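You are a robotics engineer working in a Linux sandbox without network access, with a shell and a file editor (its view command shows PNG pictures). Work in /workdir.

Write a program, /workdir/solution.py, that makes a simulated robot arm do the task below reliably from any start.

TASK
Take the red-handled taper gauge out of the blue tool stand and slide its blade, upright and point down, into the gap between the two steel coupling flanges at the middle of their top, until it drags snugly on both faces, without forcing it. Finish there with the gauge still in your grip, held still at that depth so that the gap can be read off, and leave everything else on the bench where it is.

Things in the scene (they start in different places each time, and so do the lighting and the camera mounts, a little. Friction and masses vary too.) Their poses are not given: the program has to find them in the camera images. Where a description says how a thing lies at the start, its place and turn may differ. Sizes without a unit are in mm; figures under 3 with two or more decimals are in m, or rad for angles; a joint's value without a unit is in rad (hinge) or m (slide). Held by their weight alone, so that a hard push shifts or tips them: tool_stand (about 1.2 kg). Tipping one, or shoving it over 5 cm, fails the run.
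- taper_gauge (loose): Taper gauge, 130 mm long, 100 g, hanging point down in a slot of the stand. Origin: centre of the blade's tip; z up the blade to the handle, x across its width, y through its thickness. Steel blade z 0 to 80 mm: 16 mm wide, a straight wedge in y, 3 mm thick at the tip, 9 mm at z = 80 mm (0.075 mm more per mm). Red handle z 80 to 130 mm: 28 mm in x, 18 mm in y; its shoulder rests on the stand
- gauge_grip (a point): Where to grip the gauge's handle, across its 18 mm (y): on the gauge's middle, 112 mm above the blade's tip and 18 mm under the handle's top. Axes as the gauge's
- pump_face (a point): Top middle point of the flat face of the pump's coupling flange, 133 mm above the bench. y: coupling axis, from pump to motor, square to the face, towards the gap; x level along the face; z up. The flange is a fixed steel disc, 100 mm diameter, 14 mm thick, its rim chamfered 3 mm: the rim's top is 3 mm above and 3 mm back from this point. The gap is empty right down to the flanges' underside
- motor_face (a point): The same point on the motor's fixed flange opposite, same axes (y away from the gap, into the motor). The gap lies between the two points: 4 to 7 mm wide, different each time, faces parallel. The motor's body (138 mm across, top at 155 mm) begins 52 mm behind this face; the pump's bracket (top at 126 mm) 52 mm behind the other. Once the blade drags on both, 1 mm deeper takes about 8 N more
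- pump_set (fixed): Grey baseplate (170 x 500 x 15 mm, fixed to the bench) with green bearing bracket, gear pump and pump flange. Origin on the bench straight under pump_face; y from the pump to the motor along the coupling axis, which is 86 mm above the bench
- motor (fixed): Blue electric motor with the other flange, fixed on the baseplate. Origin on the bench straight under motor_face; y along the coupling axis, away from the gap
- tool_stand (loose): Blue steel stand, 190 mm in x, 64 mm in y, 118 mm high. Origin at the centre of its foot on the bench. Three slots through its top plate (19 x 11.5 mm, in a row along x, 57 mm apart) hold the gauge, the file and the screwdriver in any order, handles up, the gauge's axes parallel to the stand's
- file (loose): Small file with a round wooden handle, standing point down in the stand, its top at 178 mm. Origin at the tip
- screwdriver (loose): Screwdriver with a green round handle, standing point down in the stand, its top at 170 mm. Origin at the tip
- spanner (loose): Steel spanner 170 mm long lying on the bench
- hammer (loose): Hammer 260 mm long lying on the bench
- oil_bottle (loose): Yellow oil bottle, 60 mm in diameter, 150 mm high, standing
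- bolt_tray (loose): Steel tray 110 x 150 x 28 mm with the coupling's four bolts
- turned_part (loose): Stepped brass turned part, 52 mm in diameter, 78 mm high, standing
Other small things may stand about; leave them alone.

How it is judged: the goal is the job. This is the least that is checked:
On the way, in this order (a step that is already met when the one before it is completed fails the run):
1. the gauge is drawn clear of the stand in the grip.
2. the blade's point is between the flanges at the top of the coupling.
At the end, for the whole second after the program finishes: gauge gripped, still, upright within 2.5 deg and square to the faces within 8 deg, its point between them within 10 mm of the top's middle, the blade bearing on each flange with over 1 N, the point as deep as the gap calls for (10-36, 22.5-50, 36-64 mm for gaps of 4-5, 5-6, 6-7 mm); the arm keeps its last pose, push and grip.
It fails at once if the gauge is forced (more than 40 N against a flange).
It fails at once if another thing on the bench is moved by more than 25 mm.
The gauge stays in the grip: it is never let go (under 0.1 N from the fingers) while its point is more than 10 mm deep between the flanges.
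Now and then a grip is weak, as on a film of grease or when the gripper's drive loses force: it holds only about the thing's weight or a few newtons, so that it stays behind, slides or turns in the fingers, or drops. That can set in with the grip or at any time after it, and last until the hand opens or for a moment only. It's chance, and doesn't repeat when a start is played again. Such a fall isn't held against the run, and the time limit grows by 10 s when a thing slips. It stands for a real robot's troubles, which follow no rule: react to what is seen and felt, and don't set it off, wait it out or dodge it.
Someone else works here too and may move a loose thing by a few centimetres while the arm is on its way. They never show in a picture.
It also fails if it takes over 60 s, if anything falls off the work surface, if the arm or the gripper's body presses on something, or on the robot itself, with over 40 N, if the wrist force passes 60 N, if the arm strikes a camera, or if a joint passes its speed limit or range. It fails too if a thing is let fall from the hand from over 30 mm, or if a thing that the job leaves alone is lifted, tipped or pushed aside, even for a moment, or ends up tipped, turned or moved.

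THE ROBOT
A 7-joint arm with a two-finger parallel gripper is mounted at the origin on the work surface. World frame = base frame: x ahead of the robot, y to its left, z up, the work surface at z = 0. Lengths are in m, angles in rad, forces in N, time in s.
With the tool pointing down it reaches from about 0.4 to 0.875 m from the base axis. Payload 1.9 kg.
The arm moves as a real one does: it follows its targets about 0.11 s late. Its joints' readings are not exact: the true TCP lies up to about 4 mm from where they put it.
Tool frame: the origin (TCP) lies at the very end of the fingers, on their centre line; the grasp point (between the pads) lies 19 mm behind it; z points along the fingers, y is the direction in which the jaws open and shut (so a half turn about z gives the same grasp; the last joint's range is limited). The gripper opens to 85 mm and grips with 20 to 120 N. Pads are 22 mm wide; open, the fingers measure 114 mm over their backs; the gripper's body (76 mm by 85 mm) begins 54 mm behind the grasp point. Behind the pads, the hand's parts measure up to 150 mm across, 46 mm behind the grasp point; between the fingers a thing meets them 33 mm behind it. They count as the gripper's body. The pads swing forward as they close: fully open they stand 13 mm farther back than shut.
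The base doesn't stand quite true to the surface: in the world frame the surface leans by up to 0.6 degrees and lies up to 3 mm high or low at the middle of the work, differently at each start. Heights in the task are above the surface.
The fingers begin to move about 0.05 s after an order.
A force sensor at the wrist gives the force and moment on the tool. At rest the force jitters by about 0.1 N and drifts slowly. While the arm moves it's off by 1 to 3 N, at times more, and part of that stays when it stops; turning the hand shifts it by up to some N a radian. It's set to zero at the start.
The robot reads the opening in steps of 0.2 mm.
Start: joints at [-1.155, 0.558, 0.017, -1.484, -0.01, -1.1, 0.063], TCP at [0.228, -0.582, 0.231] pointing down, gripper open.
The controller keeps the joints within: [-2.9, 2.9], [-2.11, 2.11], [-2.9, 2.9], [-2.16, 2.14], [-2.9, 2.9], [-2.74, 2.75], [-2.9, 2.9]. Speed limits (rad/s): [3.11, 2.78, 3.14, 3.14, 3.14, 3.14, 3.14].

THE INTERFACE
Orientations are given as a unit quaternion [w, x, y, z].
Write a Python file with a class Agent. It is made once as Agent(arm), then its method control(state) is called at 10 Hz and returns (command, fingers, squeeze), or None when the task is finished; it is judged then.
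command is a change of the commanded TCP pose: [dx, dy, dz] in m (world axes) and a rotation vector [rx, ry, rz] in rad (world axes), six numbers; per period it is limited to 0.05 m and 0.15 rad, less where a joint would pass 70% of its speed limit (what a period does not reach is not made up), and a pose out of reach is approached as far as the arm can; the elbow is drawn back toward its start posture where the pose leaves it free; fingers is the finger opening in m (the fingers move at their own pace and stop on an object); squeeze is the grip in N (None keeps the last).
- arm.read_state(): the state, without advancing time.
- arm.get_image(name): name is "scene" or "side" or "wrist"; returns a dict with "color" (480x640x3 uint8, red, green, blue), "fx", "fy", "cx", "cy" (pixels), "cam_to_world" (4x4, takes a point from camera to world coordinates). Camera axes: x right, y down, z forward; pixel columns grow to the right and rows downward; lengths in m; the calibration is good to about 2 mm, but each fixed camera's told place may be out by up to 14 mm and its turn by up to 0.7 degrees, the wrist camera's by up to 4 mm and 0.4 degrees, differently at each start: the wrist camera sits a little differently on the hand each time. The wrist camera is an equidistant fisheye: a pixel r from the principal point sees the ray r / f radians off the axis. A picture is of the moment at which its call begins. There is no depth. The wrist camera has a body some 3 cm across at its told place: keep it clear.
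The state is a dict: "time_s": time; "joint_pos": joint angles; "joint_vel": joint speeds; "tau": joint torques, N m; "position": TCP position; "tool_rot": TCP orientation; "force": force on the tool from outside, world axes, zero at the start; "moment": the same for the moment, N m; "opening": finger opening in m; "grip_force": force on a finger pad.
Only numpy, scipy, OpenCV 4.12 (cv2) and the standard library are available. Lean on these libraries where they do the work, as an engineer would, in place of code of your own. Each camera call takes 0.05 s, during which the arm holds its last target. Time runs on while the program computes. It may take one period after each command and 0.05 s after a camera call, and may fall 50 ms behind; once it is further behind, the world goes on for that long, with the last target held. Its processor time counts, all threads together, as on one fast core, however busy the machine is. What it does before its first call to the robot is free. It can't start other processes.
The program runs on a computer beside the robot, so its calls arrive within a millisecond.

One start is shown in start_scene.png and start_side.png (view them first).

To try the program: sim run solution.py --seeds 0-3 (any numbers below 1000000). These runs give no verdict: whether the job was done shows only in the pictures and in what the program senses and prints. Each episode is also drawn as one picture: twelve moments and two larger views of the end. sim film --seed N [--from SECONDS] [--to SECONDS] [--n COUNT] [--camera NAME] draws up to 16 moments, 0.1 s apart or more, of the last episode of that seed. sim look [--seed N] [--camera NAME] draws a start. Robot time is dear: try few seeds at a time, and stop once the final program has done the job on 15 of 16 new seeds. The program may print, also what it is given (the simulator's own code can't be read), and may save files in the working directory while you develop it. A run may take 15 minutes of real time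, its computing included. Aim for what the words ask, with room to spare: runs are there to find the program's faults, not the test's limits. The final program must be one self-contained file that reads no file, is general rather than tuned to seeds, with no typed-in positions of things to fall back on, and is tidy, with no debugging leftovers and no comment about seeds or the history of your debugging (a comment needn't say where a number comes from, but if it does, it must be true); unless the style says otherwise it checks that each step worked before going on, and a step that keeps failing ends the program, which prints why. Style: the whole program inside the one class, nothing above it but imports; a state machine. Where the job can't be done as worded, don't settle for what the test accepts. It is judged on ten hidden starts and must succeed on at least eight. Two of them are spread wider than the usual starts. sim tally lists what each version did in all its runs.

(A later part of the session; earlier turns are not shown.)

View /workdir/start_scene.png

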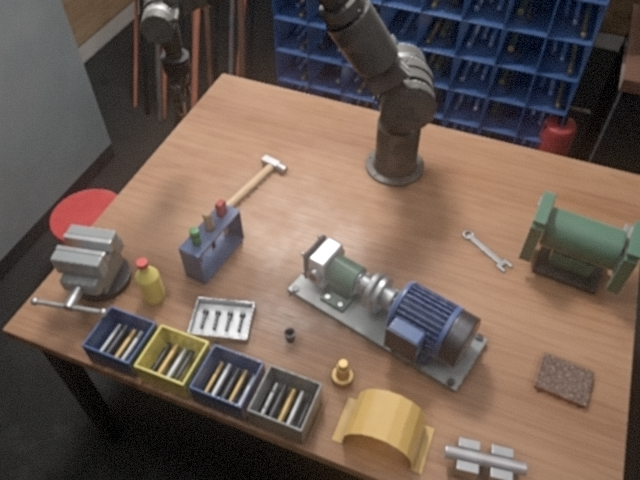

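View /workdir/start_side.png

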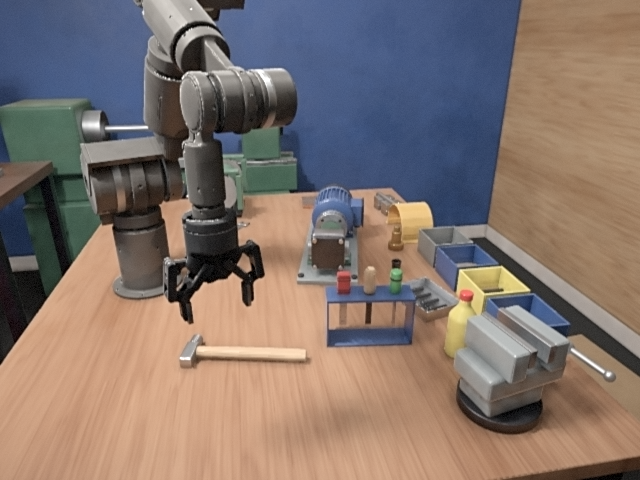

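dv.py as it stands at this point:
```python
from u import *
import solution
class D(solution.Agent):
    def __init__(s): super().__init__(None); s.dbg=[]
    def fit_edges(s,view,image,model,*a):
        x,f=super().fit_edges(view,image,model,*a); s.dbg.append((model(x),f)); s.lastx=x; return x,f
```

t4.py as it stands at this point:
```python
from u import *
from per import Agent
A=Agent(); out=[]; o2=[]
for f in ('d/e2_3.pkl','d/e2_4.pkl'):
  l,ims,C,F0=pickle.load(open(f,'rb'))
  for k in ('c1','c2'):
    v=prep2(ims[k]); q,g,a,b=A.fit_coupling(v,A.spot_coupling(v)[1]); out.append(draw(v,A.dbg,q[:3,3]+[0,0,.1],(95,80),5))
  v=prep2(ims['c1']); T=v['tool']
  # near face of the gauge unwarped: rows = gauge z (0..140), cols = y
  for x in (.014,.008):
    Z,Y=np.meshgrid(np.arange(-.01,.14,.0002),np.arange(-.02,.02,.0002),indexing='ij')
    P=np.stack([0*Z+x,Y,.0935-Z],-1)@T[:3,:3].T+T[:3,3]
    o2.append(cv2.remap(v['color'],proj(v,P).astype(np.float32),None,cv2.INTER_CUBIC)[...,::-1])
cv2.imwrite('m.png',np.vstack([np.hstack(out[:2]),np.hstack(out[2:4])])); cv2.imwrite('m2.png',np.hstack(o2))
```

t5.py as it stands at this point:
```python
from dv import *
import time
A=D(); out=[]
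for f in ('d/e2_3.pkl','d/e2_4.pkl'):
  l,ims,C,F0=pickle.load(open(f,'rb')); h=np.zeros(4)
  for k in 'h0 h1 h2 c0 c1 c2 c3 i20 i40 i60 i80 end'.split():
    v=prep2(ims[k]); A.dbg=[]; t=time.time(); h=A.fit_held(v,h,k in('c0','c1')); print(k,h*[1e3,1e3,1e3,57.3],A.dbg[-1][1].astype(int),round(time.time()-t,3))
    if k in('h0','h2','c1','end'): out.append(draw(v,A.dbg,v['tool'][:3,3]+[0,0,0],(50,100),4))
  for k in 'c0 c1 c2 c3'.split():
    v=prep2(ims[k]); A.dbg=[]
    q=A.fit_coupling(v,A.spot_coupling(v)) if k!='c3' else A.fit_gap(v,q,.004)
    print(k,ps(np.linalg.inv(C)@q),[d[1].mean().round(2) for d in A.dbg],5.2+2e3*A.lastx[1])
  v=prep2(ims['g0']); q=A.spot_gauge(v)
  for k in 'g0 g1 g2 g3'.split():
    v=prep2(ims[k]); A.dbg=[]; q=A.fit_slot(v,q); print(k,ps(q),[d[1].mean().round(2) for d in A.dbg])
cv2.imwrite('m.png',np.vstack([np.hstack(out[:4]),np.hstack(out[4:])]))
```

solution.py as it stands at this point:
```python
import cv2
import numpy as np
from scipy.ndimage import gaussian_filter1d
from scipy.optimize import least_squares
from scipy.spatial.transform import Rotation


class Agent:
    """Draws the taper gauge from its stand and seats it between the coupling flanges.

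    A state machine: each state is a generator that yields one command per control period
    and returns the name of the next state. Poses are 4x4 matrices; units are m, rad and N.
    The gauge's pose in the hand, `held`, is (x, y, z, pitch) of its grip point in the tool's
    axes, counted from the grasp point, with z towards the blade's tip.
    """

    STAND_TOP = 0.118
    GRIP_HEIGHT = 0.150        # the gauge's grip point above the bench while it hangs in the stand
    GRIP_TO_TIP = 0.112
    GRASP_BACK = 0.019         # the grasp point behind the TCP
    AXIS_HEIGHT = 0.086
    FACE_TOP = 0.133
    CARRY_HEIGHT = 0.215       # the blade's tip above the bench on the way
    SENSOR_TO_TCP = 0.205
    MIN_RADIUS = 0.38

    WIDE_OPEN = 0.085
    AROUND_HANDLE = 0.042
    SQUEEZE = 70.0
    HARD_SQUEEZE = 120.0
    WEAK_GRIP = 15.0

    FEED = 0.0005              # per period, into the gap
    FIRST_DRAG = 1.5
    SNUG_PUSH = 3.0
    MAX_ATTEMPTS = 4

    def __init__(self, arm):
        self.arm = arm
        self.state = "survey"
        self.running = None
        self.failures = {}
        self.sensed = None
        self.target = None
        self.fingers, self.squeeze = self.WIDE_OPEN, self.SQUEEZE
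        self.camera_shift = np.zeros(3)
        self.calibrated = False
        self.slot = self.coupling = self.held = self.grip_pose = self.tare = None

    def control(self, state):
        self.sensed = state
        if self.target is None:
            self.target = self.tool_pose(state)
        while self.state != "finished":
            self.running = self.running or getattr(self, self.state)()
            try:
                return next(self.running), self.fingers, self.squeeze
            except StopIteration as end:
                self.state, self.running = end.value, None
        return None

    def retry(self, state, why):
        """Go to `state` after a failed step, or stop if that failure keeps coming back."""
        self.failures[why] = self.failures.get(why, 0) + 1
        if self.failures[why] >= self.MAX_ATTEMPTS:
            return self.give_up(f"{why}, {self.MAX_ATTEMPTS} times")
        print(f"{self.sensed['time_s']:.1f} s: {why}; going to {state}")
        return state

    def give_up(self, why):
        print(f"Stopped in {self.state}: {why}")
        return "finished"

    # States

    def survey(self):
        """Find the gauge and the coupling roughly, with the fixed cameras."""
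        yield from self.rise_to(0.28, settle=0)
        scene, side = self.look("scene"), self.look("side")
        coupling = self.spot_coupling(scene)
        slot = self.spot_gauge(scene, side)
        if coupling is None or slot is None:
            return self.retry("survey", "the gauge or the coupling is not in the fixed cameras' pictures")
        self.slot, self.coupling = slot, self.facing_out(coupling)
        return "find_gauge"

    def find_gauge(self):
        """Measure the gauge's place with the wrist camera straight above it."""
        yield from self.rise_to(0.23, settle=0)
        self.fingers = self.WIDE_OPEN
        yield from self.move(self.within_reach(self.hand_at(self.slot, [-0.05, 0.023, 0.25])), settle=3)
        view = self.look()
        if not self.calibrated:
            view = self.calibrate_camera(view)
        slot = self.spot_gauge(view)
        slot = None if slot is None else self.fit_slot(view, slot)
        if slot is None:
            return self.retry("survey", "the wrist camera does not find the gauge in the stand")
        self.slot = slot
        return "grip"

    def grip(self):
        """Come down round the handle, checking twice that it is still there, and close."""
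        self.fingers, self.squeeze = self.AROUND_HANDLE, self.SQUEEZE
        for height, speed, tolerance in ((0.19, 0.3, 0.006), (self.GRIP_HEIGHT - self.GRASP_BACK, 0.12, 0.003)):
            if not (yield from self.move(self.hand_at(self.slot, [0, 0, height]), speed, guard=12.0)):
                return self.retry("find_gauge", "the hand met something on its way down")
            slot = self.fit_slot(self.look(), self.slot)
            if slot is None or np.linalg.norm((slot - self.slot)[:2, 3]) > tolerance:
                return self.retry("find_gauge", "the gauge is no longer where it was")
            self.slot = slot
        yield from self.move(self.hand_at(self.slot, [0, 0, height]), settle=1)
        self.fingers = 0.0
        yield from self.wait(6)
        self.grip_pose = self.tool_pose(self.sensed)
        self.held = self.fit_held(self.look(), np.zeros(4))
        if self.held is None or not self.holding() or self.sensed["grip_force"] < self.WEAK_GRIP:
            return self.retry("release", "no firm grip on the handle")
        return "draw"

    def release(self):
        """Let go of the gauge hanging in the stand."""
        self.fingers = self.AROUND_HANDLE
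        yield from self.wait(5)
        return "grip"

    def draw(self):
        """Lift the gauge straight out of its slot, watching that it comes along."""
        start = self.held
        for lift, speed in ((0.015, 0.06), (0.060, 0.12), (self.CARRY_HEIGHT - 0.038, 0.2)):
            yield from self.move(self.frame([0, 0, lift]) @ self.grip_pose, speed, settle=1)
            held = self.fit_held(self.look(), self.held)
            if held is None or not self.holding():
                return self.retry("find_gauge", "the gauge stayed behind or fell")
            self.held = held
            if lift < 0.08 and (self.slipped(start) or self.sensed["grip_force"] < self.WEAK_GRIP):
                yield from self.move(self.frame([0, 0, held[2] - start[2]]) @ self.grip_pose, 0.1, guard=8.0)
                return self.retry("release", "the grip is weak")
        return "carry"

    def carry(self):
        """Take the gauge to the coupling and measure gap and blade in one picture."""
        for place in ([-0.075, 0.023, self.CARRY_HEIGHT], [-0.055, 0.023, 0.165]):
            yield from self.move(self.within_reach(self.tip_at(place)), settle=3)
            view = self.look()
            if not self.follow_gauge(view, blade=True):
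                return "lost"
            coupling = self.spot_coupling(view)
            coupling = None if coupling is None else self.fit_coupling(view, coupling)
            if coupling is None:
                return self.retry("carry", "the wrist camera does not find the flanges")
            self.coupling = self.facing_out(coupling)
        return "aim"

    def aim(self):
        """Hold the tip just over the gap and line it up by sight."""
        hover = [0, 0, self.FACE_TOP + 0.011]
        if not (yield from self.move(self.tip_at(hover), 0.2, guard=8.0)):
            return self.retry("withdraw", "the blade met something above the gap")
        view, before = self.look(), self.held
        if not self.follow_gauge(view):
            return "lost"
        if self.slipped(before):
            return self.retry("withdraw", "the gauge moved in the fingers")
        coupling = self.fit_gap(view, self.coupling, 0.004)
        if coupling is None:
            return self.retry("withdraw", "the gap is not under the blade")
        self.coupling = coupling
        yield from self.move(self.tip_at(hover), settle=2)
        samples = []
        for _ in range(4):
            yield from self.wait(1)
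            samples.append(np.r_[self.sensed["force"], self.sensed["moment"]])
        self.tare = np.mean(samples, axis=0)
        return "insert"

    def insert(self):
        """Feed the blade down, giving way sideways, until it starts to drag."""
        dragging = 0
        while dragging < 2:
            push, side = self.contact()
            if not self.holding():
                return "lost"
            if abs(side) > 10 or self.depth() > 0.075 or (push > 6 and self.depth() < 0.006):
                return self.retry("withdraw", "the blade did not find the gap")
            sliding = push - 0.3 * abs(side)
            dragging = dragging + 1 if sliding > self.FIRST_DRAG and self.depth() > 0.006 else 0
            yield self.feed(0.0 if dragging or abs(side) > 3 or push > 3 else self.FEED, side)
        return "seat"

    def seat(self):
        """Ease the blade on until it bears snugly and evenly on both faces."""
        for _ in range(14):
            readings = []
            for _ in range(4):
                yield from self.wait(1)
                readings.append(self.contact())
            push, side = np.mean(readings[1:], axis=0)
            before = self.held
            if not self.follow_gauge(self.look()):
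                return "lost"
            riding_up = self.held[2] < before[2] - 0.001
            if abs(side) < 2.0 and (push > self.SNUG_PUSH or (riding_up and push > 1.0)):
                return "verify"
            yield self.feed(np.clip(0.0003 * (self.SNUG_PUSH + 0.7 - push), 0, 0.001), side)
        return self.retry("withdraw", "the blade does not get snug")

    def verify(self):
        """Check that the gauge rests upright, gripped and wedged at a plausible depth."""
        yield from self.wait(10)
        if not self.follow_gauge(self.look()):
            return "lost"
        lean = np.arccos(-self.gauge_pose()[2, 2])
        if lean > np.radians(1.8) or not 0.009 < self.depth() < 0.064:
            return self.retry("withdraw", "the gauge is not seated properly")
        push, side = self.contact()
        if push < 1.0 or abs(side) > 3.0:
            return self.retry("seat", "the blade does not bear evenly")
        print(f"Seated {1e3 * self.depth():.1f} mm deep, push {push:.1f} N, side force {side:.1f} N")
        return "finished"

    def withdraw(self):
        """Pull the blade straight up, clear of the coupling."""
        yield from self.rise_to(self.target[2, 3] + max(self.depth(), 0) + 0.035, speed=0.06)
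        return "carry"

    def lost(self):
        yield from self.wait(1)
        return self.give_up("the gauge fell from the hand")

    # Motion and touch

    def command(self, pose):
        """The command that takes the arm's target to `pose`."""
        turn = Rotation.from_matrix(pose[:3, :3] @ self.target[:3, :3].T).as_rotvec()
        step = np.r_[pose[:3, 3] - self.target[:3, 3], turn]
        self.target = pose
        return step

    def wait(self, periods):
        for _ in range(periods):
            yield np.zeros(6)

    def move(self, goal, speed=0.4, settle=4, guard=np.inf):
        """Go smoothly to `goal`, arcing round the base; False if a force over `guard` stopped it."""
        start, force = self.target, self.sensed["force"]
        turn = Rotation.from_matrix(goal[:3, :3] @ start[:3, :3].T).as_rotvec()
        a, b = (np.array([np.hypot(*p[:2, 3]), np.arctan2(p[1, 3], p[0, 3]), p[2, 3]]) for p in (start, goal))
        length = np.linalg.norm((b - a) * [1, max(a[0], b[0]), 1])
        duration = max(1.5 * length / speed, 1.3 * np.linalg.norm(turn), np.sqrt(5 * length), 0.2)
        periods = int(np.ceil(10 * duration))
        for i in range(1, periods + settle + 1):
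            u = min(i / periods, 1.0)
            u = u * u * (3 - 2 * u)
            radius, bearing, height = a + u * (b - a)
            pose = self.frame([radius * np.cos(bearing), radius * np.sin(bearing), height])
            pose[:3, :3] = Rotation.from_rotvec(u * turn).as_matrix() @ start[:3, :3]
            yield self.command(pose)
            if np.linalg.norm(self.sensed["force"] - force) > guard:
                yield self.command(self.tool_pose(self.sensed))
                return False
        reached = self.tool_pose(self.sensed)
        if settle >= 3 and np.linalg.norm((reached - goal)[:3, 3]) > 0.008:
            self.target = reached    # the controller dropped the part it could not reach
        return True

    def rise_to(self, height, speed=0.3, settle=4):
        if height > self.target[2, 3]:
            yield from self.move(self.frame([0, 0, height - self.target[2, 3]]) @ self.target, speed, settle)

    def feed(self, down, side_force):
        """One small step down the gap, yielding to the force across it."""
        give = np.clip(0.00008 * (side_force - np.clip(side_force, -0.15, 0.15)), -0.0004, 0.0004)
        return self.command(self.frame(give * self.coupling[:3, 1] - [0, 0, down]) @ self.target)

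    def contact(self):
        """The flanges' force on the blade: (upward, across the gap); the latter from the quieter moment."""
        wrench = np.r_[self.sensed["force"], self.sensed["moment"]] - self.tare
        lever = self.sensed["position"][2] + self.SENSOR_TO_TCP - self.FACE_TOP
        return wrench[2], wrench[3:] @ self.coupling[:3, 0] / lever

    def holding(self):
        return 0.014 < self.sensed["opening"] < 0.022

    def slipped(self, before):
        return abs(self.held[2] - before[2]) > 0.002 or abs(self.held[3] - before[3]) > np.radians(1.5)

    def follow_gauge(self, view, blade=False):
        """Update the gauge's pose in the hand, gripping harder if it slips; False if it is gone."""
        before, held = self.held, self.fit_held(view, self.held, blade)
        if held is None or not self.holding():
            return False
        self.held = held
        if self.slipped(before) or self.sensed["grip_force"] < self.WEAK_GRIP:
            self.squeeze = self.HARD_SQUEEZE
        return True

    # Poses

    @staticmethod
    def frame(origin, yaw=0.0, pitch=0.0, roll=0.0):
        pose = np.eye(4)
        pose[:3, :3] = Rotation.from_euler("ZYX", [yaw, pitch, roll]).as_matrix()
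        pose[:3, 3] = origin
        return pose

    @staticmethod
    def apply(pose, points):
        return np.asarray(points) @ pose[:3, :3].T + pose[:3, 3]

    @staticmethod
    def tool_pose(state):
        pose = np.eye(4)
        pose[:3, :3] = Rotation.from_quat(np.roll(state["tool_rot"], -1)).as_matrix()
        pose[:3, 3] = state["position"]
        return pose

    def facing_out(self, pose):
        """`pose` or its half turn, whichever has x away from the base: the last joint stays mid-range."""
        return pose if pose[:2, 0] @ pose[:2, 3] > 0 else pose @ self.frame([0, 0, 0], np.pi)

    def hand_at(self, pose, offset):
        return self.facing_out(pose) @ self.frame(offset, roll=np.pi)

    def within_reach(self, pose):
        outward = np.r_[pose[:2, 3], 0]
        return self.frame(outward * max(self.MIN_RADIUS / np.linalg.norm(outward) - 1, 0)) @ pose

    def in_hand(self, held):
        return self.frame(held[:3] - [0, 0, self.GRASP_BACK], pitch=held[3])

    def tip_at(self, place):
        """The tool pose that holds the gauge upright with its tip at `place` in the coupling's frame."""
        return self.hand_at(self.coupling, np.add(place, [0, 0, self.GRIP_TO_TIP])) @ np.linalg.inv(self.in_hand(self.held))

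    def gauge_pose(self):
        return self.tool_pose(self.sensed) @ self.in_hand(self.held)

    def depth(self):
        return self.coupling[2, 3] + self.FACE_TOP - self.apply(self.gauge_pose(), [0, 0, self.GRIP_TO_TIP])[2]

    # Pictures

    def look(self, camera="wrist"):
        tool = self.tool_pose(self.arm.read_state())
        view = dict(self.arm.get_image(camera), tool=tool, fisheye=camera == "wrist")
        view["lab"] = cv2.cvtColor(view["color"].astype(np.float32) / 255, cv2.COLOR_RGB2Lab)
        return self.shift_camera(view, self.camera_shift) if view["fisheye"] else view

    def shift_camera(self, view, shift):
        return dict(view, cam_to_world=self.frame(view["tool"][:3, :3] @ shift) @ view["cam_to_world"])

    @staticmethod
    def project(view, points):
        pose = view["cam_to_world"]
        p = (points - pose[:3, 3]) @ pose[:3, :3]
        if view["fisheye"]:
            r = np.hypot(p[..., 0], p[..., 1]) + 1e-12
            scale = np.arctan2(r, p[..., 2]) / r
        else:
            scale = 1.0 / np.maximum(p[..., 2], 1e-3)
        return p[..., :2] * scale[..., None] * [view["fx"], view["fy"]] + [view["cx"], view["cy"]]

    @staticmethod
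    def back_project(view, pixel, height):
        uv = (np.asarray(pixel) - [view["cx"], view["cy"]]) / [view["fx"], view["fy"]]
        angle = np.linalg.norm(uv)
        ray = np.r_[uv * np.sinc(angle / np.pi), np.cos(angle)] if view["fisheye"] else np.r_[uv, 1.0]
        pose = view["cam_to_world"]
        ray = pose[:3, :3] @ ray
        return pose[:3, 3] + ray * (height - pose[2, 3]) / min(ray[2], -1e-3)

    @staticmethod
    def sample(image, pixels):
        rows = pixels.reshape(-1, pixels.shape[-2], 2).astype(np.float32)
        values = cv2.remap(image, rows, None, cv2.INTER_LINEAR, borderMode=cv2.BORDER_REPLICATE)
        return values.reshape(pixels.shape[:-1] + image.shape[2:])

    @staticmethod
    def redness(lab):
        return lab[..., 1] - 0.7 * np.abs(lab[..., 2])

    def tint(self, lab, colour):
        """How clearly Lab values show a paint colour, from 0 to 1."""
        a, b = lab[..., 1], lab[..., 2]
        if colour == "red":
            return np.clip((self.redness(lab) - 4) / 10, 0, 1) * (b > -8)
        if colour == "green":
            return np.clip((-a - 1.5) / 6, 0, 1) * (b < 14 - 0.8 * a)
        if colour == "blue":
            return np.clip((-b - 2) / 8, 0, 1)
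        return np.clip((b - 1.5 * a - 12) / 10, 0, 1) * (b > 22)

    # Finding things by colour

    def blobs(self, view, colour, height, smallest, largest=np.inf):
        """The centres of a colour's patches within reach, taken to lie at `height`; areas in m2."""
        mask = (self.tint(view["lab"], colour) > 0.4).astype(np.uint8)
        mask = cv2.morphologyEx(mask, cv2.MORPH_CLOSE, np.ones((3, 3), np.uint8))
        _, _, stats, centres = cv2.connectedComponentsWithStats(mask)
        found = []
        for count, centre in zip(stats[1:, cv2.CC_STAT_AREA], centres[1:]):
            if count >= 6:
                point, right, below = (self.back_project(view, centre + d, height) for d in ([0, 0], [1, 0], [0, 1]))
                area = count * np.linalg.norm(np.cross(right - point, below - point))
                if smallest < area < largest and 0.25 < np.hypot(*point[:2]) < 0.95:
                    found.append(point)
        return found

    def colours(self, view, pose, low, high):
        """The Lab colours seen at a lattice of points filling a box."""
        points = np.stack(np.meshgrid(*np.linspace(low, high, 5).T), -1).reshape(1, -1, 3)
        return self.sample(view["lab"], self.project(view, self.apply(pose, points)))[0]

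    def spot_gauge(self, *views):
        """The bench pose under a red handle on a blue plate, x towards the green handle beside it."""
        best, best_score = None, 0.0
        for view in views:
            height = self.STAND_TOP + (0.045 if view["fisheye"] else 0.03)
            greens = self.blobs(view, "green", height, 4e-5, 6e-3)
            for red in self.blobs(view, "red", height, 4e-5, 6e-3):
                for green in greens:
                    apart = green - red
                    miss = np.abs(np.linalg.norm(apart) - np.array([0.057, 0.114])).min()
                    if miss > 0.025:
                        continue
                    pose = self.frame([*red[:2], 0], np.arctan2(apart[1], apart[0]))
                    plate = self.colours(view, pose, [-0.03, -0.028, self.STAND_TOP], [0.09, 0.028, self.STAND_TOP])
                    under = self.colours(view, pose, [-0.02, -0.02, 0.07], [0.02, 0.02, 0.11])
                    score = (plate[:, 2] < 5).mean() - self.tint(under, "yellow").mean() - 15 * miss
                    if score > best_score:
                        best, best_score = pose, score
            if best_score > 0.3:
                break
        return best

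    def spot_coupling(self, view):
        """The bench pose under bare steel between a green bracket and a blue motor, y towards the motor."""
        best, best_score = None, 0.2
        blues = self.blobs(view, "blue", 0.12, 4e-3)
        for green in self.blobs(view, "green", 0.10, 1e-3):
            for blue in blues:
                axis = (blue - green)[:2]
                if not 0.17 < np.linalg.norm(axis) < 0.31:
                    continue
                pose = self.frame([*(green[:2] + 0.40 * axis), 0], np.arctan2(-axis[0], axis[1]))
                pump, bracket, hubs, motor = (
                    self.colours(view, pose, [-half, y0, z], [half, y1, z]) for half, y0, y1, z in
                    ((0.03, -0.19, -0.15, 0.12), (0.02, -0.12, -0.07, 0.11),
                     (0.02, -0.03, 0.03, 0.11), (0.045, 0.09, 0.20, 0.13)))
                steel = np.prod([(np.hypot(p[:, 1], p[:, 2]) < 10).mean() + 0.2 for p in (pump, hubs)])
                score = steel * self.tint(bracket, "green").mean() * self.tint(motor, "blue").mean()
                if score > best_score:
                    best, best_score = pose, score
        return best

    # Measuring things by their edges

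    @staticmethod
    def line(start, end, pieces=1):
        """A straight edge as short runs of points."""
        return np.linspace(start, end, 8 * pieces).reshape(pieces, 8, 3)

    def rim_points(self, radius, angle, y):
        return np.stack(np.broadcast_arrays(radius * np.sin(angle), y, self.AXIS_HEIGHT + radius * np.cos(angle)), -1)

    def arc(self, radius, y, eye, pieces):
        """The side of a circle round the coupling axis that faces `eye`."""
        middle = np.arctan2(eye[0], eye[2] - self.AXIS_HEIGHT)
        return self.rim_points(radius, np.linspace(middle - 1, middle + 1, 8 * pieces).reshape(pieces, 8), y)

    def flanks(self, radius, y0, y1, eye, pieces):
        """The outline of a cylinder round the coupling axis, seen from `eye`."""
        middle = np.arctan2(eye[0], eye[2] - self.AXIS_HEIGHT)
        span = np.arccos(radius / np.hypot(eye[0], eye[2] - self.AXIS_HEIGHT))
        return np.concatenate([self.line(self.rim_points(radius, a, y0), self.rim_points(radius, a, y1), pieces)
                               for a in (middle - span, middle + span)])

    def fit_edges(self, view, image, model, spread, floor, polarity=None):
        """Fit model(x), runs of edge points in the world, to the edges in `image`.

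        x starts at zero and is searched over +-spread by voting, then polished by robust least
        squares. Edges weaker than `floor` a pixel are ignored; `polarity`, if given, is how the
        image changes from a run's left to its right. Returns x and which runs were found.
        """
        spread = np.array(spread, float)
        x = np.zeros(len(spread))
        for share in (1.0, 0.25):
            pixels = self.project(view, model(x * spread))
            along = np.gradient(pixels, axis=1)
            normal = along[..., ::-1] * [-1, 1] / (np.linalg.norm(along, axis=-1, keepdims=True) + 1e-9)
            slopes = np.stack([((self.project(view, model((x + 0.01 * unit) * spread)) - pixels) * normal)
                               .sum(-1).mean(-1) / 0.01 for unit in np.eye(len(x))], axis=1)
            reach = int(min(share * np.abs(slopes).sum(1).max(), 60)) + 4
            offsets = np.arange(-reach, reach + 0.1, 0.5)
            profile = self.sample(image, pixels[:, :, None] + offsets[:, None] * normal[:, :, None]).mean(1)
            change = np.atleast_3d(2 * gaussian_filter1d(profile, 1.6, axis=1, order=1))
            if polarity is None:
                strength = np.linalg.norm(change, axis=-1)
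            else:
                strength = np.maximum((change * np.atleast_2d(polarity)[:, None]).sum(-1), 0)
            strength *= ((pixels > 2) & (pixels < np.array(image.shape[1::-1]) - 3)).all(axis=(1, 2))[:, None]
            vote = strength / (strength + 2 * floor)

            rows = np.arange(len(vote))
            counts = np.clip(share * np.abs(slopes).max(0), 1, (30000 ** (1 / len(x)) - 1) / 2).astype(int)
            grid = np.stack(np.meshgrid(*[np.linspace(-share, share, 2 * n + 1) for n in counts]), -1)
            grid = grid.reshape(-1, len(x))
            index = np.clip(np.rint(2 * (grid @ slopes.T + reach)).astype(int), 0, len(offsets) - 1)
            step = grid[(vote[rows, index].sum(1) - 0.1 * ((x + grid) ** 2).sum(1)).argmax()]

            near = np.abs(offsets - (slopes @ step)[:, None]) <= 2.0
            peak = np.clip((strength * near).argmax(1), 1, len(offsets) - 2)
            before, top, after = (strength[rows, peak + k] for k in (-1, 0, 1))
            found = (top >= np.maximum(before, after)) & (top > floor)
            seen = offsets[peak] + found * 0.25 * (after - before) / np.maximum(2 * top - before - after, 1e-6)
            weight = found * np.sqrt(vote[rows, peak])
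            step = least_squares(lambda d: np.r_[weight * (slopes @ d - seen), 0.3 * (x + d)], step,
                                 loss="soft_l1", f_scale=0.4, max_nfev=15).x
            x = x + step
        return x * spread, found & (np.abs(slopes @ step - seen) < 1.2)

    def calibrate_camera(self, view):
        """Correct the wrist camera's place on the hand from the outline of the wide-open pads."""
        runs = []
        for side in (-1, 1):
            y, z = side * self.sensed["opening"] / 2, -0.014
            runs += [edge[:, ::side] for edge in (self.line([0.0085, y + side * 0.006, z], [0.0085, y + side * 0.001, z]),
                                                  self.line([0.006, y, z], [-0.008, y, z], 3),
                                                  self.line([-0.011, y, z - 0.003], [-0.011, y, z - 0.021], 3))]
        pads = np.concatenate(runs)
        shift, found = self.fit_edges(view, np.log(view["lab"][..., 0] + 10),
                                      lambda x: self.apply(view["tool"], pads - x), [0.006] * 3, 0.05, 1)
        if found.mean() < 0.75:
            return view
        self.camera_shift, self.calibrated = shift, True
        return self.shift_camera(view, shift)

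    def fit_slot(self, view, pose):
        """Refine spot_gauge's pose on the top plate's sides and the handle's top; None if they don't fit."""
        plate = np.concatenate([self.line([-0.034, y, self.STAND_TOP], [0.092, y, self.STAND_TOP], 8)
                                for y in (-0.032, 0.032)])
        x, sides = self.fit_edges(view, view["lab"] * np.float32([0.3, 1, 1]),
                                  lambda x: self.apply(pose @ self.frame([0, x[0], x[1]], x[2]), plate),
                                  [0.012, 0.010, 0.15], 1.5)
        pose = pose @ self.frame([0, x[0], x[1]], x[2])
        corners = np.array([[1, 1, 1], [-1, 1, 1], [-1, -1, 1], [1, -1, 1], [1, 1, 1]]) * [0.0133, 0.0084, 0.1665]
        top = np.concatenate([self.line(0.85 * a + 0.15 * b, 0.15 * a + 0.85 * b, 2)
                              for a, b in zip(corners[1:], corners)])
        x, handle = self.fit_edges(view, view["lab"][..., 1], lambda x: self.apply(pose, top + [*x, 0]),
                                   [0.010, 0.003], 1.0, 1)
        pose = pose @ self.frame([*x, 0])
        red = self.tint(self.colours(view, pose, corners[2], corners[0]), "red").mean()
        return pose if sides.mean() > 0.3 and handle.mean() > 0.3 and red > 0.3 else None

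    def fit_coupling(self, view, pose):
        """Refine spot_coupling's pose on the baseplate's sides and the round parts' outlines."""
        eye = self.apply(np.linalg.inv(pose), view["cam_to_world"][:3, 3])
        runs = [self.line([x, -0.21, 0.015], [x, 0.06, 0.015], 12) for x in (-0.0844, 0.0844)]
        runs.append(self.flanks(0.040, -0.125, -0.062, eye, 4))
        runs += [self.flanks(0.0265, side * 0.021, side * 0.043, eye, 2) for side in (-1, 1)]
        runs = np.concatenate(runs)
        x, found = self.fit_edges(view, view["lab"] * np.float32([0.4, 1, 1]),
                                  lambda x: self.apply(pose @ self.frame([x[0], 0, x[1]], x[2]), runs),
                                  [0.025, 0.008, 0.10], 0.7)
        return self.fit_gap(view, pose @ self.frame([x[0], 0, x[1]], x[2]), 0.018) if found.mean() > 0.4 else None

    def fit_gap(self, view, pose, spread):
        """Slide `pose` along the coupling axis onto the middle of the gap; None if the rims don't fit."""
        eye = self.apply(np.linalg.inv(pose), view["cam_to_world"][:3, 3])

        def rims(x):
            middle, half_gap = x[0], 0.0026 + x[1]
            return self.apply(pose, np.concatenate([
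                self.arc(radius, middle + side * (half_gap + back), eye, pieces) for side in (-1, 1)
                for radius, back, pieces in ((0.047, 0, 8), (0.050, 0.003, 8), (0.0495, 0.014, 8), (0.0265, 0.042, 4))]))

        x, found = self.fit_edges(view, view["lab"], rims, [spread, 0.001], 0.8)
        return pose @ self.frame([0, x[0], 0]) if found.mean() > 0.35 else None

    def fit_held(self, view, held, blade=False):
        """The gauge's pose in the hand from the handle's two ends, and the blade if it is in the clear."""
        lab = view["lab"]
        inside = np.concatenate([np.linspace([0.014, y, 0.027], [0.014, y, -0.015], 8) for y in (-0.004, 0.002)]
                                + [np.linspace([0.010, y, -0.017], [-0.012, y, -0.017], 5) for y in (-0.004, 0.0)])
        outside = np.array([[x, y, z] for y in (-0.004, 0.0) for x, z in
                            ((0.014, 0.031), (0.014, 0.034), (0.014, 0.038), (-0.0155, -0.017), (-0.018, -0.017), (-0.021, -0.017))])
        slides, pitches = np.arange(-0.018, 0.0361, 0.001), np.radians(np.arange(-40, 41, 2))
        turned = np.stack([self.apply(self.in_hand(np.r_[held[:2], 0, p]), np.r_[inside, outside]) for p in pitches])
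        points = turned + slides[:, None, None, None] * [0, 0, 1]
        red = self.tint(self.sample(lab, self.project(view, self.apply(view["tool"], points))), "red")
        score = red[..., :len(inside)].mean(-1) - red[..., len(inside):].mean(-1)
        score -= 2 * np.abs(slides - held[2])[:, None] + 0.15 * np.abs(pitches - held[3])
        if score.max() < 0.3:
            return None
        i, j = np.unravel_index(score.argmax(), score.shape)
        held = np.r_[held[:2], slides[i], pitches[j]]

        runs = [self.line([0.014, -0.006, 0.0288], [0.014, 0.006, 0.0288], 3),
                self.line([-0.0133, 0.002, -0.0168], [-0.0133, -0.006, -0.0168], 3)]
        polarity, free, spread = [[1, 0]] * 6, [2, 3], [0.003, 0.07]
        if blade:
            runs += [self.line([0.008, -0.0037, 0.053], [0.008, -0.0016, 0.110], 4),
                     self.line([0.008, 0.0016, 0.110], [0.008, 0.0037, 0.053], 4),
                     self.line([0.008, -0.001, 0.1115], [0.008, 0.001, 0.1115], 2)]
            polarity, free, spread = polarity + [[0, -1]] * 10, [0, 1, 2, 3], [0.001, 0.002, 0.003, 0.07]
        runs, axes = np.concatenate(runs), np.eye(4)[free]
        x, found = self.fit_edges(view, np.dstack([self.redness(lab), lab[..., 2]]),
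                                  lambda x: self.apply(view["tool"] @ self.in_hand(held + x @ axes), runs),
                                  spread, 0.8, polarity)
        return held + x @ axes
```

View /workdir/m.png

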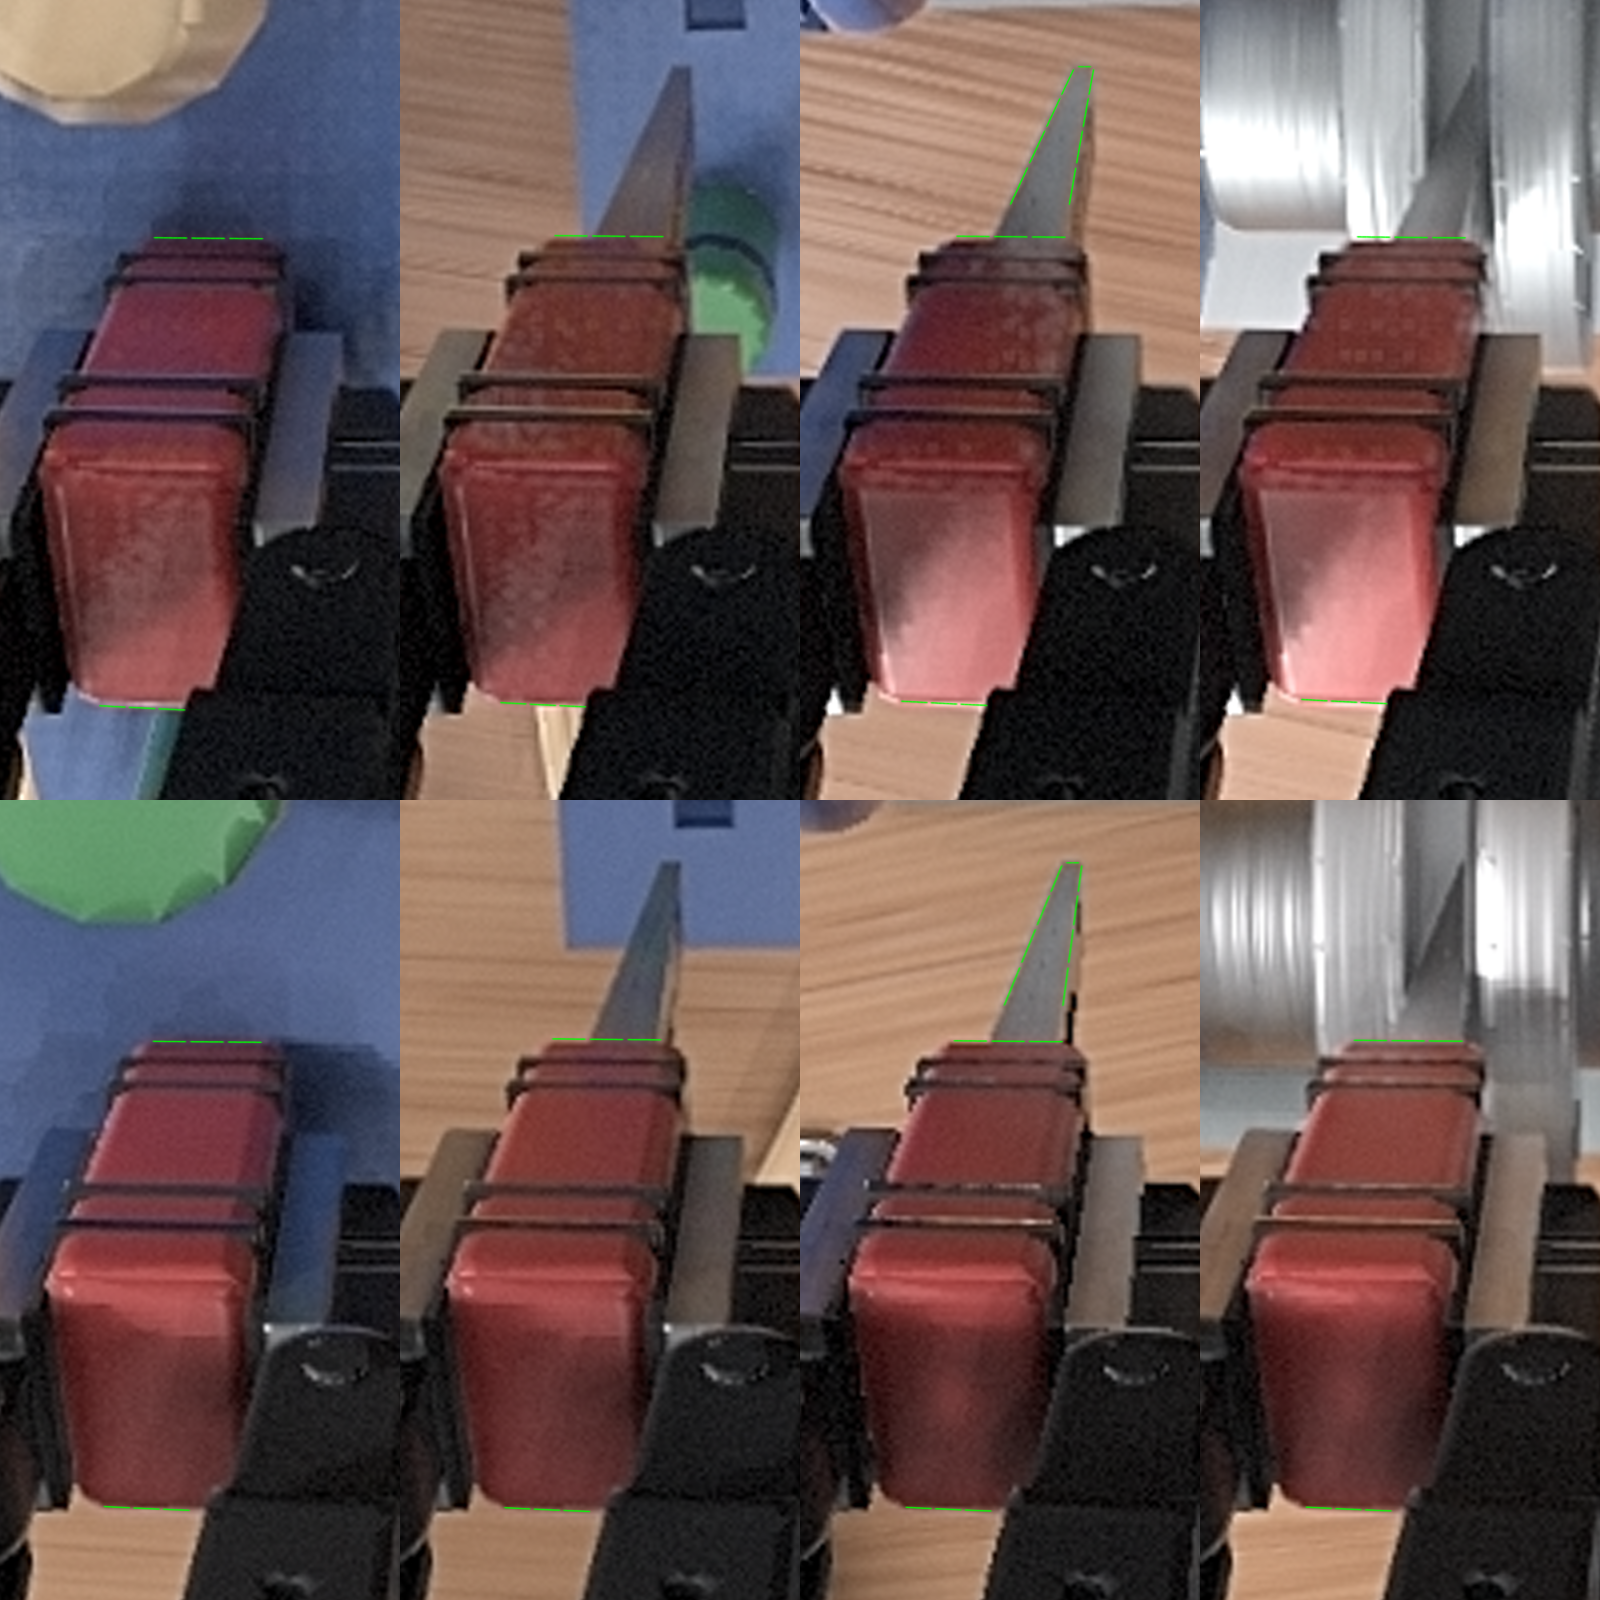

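```bash
cd /workdir; cat > t6.py <<'E'
from dv import *
from scipy.ndimage import gaussian_filter1d as g
from scipy.signal import find_peaks
A=D()
for f in ('d/e2_3.pkl','d/e2_4.pkl'):
  l,ims,C,F0=pickle.load(open(f,'rb'))
  v=prep2(ims['g2']); q=A.fit_slot(v,A.spot_gauge(v)); v=prep2(ims['h0']); h=A.apply(np.linalg.inv(v['tool']),A.apply(q,[0,0,.15]))+[0,0,.019]; print(h*1e3)
  for k in 'h0 h2 c1 c3 end'.split():
    v=prep2(ims[k]); z=np.arange(-.02,.04,.0001)
    P=np.stack([np.stack([0*z+.014,0*z+y,z],-1) for y in np.linspace(-.005,.005,9)])+h-[0,0,.019]
    lab=A.sample(v['lab'],A.project(v,A.apply(v['tool'],P))); r=A.redness(lab).mean(0); d=g(r,7,order=1)*10
    print(k,'up',[(round(z[i]*1e3,1),round(d[i],1)) for i in find_peaks(d,1)[0]],'\n   dn',[(round(z[i]*1e3,1),round(d[i],1)) for i in find_peaks(-d,1)[0]])
    x=np.arange(-.02,-.008,.0001)
    P=np.stack([np.stack([x,0*x+y,0*x-.0168],-1) for y in np.linspace(-.006,.002,9)])+h-[0,0,.019]
    r=A.redness(A.sample(v['lab'],A.project(v,A.apply(v['tool'],P)))).mean(0); print('   far',x[g(r,4,order=1).argmax()]*1e3)
E
python3 t6.py | sed 's/np.float64//g; s/np.float32//g'
```

```text
[1.356 0.83  0.524]
h0 up [((-15.0), (1.8)), ((-8.8), (5.7)), ((-2.5), (6.8)), ((18.1), (1.6))] 
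   dn [((-11.7), (-6.1)), ((-5.9), (-5.8)), ((14.5), (-4.2)), ((20.9), (-1.5)), ((26.6), (-4.3))]
   far -13.600000000000039
h2 up [((-8.7), (2.9)), ((-2.6), (2.6)), ((23.3), (1.2))] 
   dn [((-16.6), (-2.5)), ((-11.6), (-2.9)), ((-5.5), (-2.2)), ((14.3), (-1.5)), ((27.0), (-2.2))]
   far -13.200000000000042
c1 up [((-8.9), (2.7)), ((-2.9), (3.0))] 
   dn [((-16.8), (-1.1)), ((-11.8), (-2.7)), ((-6.0), (-2.3)), ((13.9), (-2.0)), ((26.8), (-1.4))]
   far -13.100000000000042
c3 up [((-8.7), (2.8)), ((-2.7), (3.2))] 
   dn [((-16.4), (-2.1)), ((-11.8), (-2.8)), ((-5.8), (-2.7)), ((14.2), (-1.9)), ((27.1), (-2.1))]
   far -12.800000000000043
end up [((-8.8), (2.5)), ((-2.7), (2.6))] 
   dn [((-16.6), (-2.3)), ((-11.8), (-2.6)), ((-6.0), (-2.5)), ((14.2), (-1.8)), ((26.4), (-2.3))]
   far -12.800000000000043
[1.48  0.917 0.847]
h0 up [((-11.1), (3.5)), ((-4.9), (4.2)), ((16.5), (1.7))] 
   dn [((-14.0), (-2.7)), ((-8.1), (-3.9)), ((12.7), (-2.5)), ((25.4), (-6.8))]
   far -14.300000000000034
h2 up [((-10.8), (2.7)), ((-4.7), (3.1)), ((16.5), (1.1))] 
   dn [((-18.2), (-1.6)), ((-13.9), (-3.0)), ((-7.9), (-2.9)), ((12.8), (-1.8)), ((25.9), (-3.2))]
   far -14.500000000000034
c1 up [((-10.8), (3.3)), ((-4.7), (3.6))] 
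   dn [((-18.1), (-2.4)), ((-13.8), (-3.8)), ((-7.9), (-2.9)), ((12.8), (-1.9)), ((25.3), (-2.9))]
   far -14.400000000000034
c3 up [((-10.7), (2.8)), ((-4.6), (3.1)), ((16.7), (1.0))] 
   dn [((-18.2), (-2.9)), ((-13.8), (-3.1)), ((-7.7), (-2.7)), ((13.0), (-2.0)), ((25.6), (-2.1))]
   far -14.400000000000034
end up [((-10.7), (3.3)), ((-4.6), (3.3)), ((16.8), (1.2))] 
   dn [((-18.2), (-2.5)), ((-13.8), (-3.7)), ((-7.7), (-3.0)), ((13.0), (-2.2)), ((25.7), (-2.3))]
   far -14.400000000000034
```

```bash
cd /workdir; python3 - <<'E'
s=open('solution.py').read()
a=s.index('        runs = [self.line([0.014, -0.006, 0.0288]')
s=s[:a]+'''        red_ends, red_starts = (-0.0105, -0.0045, 0.0166, 0.0297), (-0.0075, -0.0014, 0.0204)    # ribs and shoulder
        runs = [self.line([0.014, -0.006, z], [0.014, 0.006, z], 2) for z in red_ends]
        runs += [self.line([0.014, 0.006, z], [0.014, -0.006, z], 2) for z in red_starts]
        runs.append(self.line([-0.0127, 0.002, -0.0168], [-0.0127, -0.006, -0.0168], 3))
        polarity = [[1, 0]] * 17
        if 1 in free:
            runs += [self.line([0.008, -0.0037, 0.053], [0.008, -0.0016, 0.110], 4),
                     self.line([0.008, 0.0016, 0.110], [0.008, 0.0037, 0.053], 4),
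                     self.line([0.008, -0.001, 0.1116], [0.008, 0.001, 0.1116], 2)]
            polarity += [[0, -1]] * 10
        runs, axes = np.concatenate(runs), np.eye(4)[list(free)]
        x, _ = self.fit_edges(view, np.dstack([self.redness(lab), lab[..., 2]]),
                              lambda x: self.apply(view["tool"] @ self.in_hand(held + x @ axes), runs),
                              axes @ [0.003, 0.002, 0.004, 0.08], 0.6, polarity)
        return held + x @ axes
'''
s=s.replace('def fit_held(self, view, held, blade=False):','def fit_held(self, view, held, free=(2, 3)):')
s=s.replace("slides, pitches = np.arange(-0.018, 0.0361, 0.001), np.radians(np.arange(-40, 41, 2))","slides = np.arange(-0.018, 0.0361, 0.001)\n        pitches = held[3] + np.radians(np.arange(-40, 41, 2) if 3 in free else [0])")
s=s.replace("self.fit_held(self.look(), np.zeros(4))","self.fit_held(self.look(), np.zeros(4), free=(0, 2))")
s=s.replace("def follow_gauge(self, view, blade=False):","def follow_gauge(self, view, free=(2, 3)):").replace("self.fit_held(view, self.held, blade)","self.fit_held(view, self.held, free)")
s=s.replace("self.follow_gauge(view, blade=True)","self.follow_gauge(view, free=(1, 2, 3))")
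s=s.replace("MIN_RADIUS = 0.38","MIN_RADIUS = 0.39")
s=s.replace("""                return self.retry("find_gauge", "the gauge is no longer where it was")
            self.slot = slot
        yield from self.move(self.hand_at(self.slot, [0, 0, height]), settle=1)
""","""                return self.retry("find_gauge", "the gauge is no longer where it was")
            across = (slot - self.slot)[:3, 3] @ self.slot[:3, 1]
            self.slot = self.slot @ self.frame([0, across, 0])
""").replace("((0.19, 0.3, 0.006), (self.GRIP_HEIGHT - self.GRASP_BACK, 0.12, 0.003))","((0.19, 0.3, 0.006), (self.GRIP_HEIGHT - self.GRASP_BACK, 0.12, 0.004))")
open('solution.py','w').write(s)
E
sed -i "s/h=A.fit_held(v,h,k in('c0','c1'))/h=A.fit_held(v,h,(0,2) if k=='h0' else (1,2,3) if k in('c0','c1') else (2,3)); print('   ',A.fit_held(v,h,(0,1,2,3))*[1e3,1e3,1e3,57.3]) if k in('c0','c1') else 0/" t5.py; python3 t5.py | grep -v np.float
cat > devtail.py <<'E'


Base = Agent
class Agent(Base):
    def __init__(s, arm):
        super().__init__(arm); s.log=[]; s.ims=[]; s.last=None; s.q=[]
    def look(s, camera="wrist"):
        v=super().look(camera); s.ims.append(dict({k:x for k,x in v.items() if k!='lab'},state=s.state,t=s.sensed['time_s'],held=s.held,slot=s.slot,coupling=s.coupling)); return v
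    def fit_edges(s,*a):
        x,f=super().fit_edges(*a); s.q.append(int(100*f.mean())); s.lastx=x; return x,f
    def fit_gap(s,v,p,sp):
        r=super().fit_gap(v,p,sp)
        if r is not None and sp<.01: print('    gap %.1f  corr %.1f'%(5.2+2e3*s.lastx[1],1e3*s.lastx[0]))
        return r
    def control(s, st):
        import pickle,os,traceback
        try: c=super().control(st)
        except Exception: print(traceback.format_exc()); c=None
        if s.state!=s.last:
            h='' if s.held is None else (s.held*[1e3,1e3,1e3,57.3]).round(1)
            print('  [%.1f] %s'%(st['time_s'],s.state),h,s.q,'gf %.0f'%st['grip_force']); s.q=[]; s.last=s.state
        s.log.append(dict(st=st,target=s.target.copy(),state=s.state,held=s.held,contact=s.contact() if s.tare is not None else None,depth=s.depth() if s.tare is not None and s.held is not None else None))
        if c is None or st['time_s']>59.5 and not hasattr(s,'saved'):
            s.saved=1; n=f'/workdir/d/r{len(os.listdir("/workdir/d"))}.pkl'
            print(n,'cam',(s.camera_shift*1e3).round(1),'C',None if s.coupling is None else (s.coupling[:3,3]*1e3).round(),'min grip',round(min([l['st']['grip_force'] for l in s.log if l['state'] in('carry','aim','insert','seat','verify')]+[999]),1))
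            pickle.dump((s.log,s.ims),open(n,'wb'))
        return c
E
cat solution.py devtail.py > dev.py
```

```text
h0 [0.312 0.    0.788 0.   ] [1 1 1 1 1 1 1 1 1 1 1 1 1 1 1 1 1] 0.009
h1 [ 0.312  0.     0.667 -0.77 ] [1 1 1 1 1 1 1 1 1 1 1 1 1 1 0 1 1] 0.016
h2 [ 0.312  0.     0.922 -0.733] [1 1 1 1 1 1 1 1 1 1 1 1 0 0 1 1 1] 0.014
    [-0.553  0.049  2.216 -0.649]
c0 [ 0.312  0.249  0.707 -0.857] [1 1 1 1 1 1 1 1 1 1 1 1 0 1 1 1 1 1 1 1 1 1 1 1 1 1 1] 0.034
    [-0.491  0.129  2.087 -0.557]
c1 [ 0.312  0.309  0.707 -0.748] [1 1 1 1 1 1 1 1 1 1 1 1 0 1 1 1 1 1 1 1 1 1 1 1 1 1 1] 0.037
c2 [ 0.312  0.309  0.721 -0.812] [1 1 1 1 1 1 1 1 1 1 1 1 0 0 0 0 1] 0.015
c3 [ 0.312  0.309  0.812 -0.67 ] [1 1 1 1 1 1 1 1 1 1 1 1 0 1 0 0 1] 0.015
i20 [ 0.312  0.309  0.813 -0.767] [1 1 1 1 1 1 1 1 1 1 1 1 1 1 0 0 1] 0.016
i40 [ 0.312  0.309  0.796 -0.796] [1 1 1 1 1 1 1 1 1 1 1 1 1 1 0 0 1] 0.015
i60 [ 0.312  0.309  0.769 -0.761] [1 1 1 1 1 1 1 1 1 1 1 1 1 1 0 0 1] 0.015
i80 [ 0.312  0.309  0.771 -0.835] [1 1 1 1 1 1 1 1 1 1 1 1 1 0 0 0 1] 0.013
end [ 0.312  0.309  0.717 -0.667] [1 1 1 1 1 1 1 1 1 1 1 1 1 1 0 0 1] 0.012
h0 [-0.933  0.     1.553  0.   ] [1 1 1 1 1 1 1 1 1 1 1 1 1 1 1 1 1] 0.006
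h1 [-0.933  0.     1.711  0.507] [1 1 1 1 1 1 1 1 1 1 1 1 1 1 1 1 1] 0.017
h2 [-0.933  0.     1.719  0.521] [1 1 1 1 1 1 1 1 1 1 1 1 1 1 1 1 1] 0.018
    [-0.846  0.135  1.425  0.053]
c0 [-0.933  0.119  1.558  0.073] [1 1 1 1 1 1 1 0 1 1 1 1 1 1 1 1 1 1 1 1 1 1 1 1 1 1 1] 0.046
    [-0.839  0.087  1.482  0.092]
c1 [-0.933  0.063  1.631  0.118] [1 1 1 1 1 1 1 1 1 1 1 1 1 1 1 1 1 1 1 1 1 1 1 1 1 1 1] 0.038
c2 [-0.933  0.063  1.73   0.35 ] [1 1 1 1 1 1 1 1 1 1 1 1 1 1 1 1 1] 0.014
c3 [-0.933  0.063  1.779  0.373] [1 1 1 1 1 1 1 1 1 1 1 1 1 1 1 1 1] 0.013
i20 [-0.933  0.063  1.786  0.365] [1 1 1 1 1 1 1 1 1 1 1 1 1 1 1 1 1] 0.013
i40 [-0.933  0.063  1.785  0.366] [1 1 1 1 1 1 1 1 1 1 1 1 1 1 1 1 1] 0.012
i60 [-0.933  0.063  1.77   0.341] [1 1 1 1 1 1 1 1 1 1 1 1 1 1 1 1 1] 0.013
i80 [-0.933  0.063  1.76   0.32 ] [1 1 1 1 1 1 1 1 1 1 1 1 1 1 1 1 1] 0.013
end [-0.933  0.063  1.776  0.427] [1 1 1 1 1 1 1 1 1 1 1 1 1 1 1 1 1] 0.015
```

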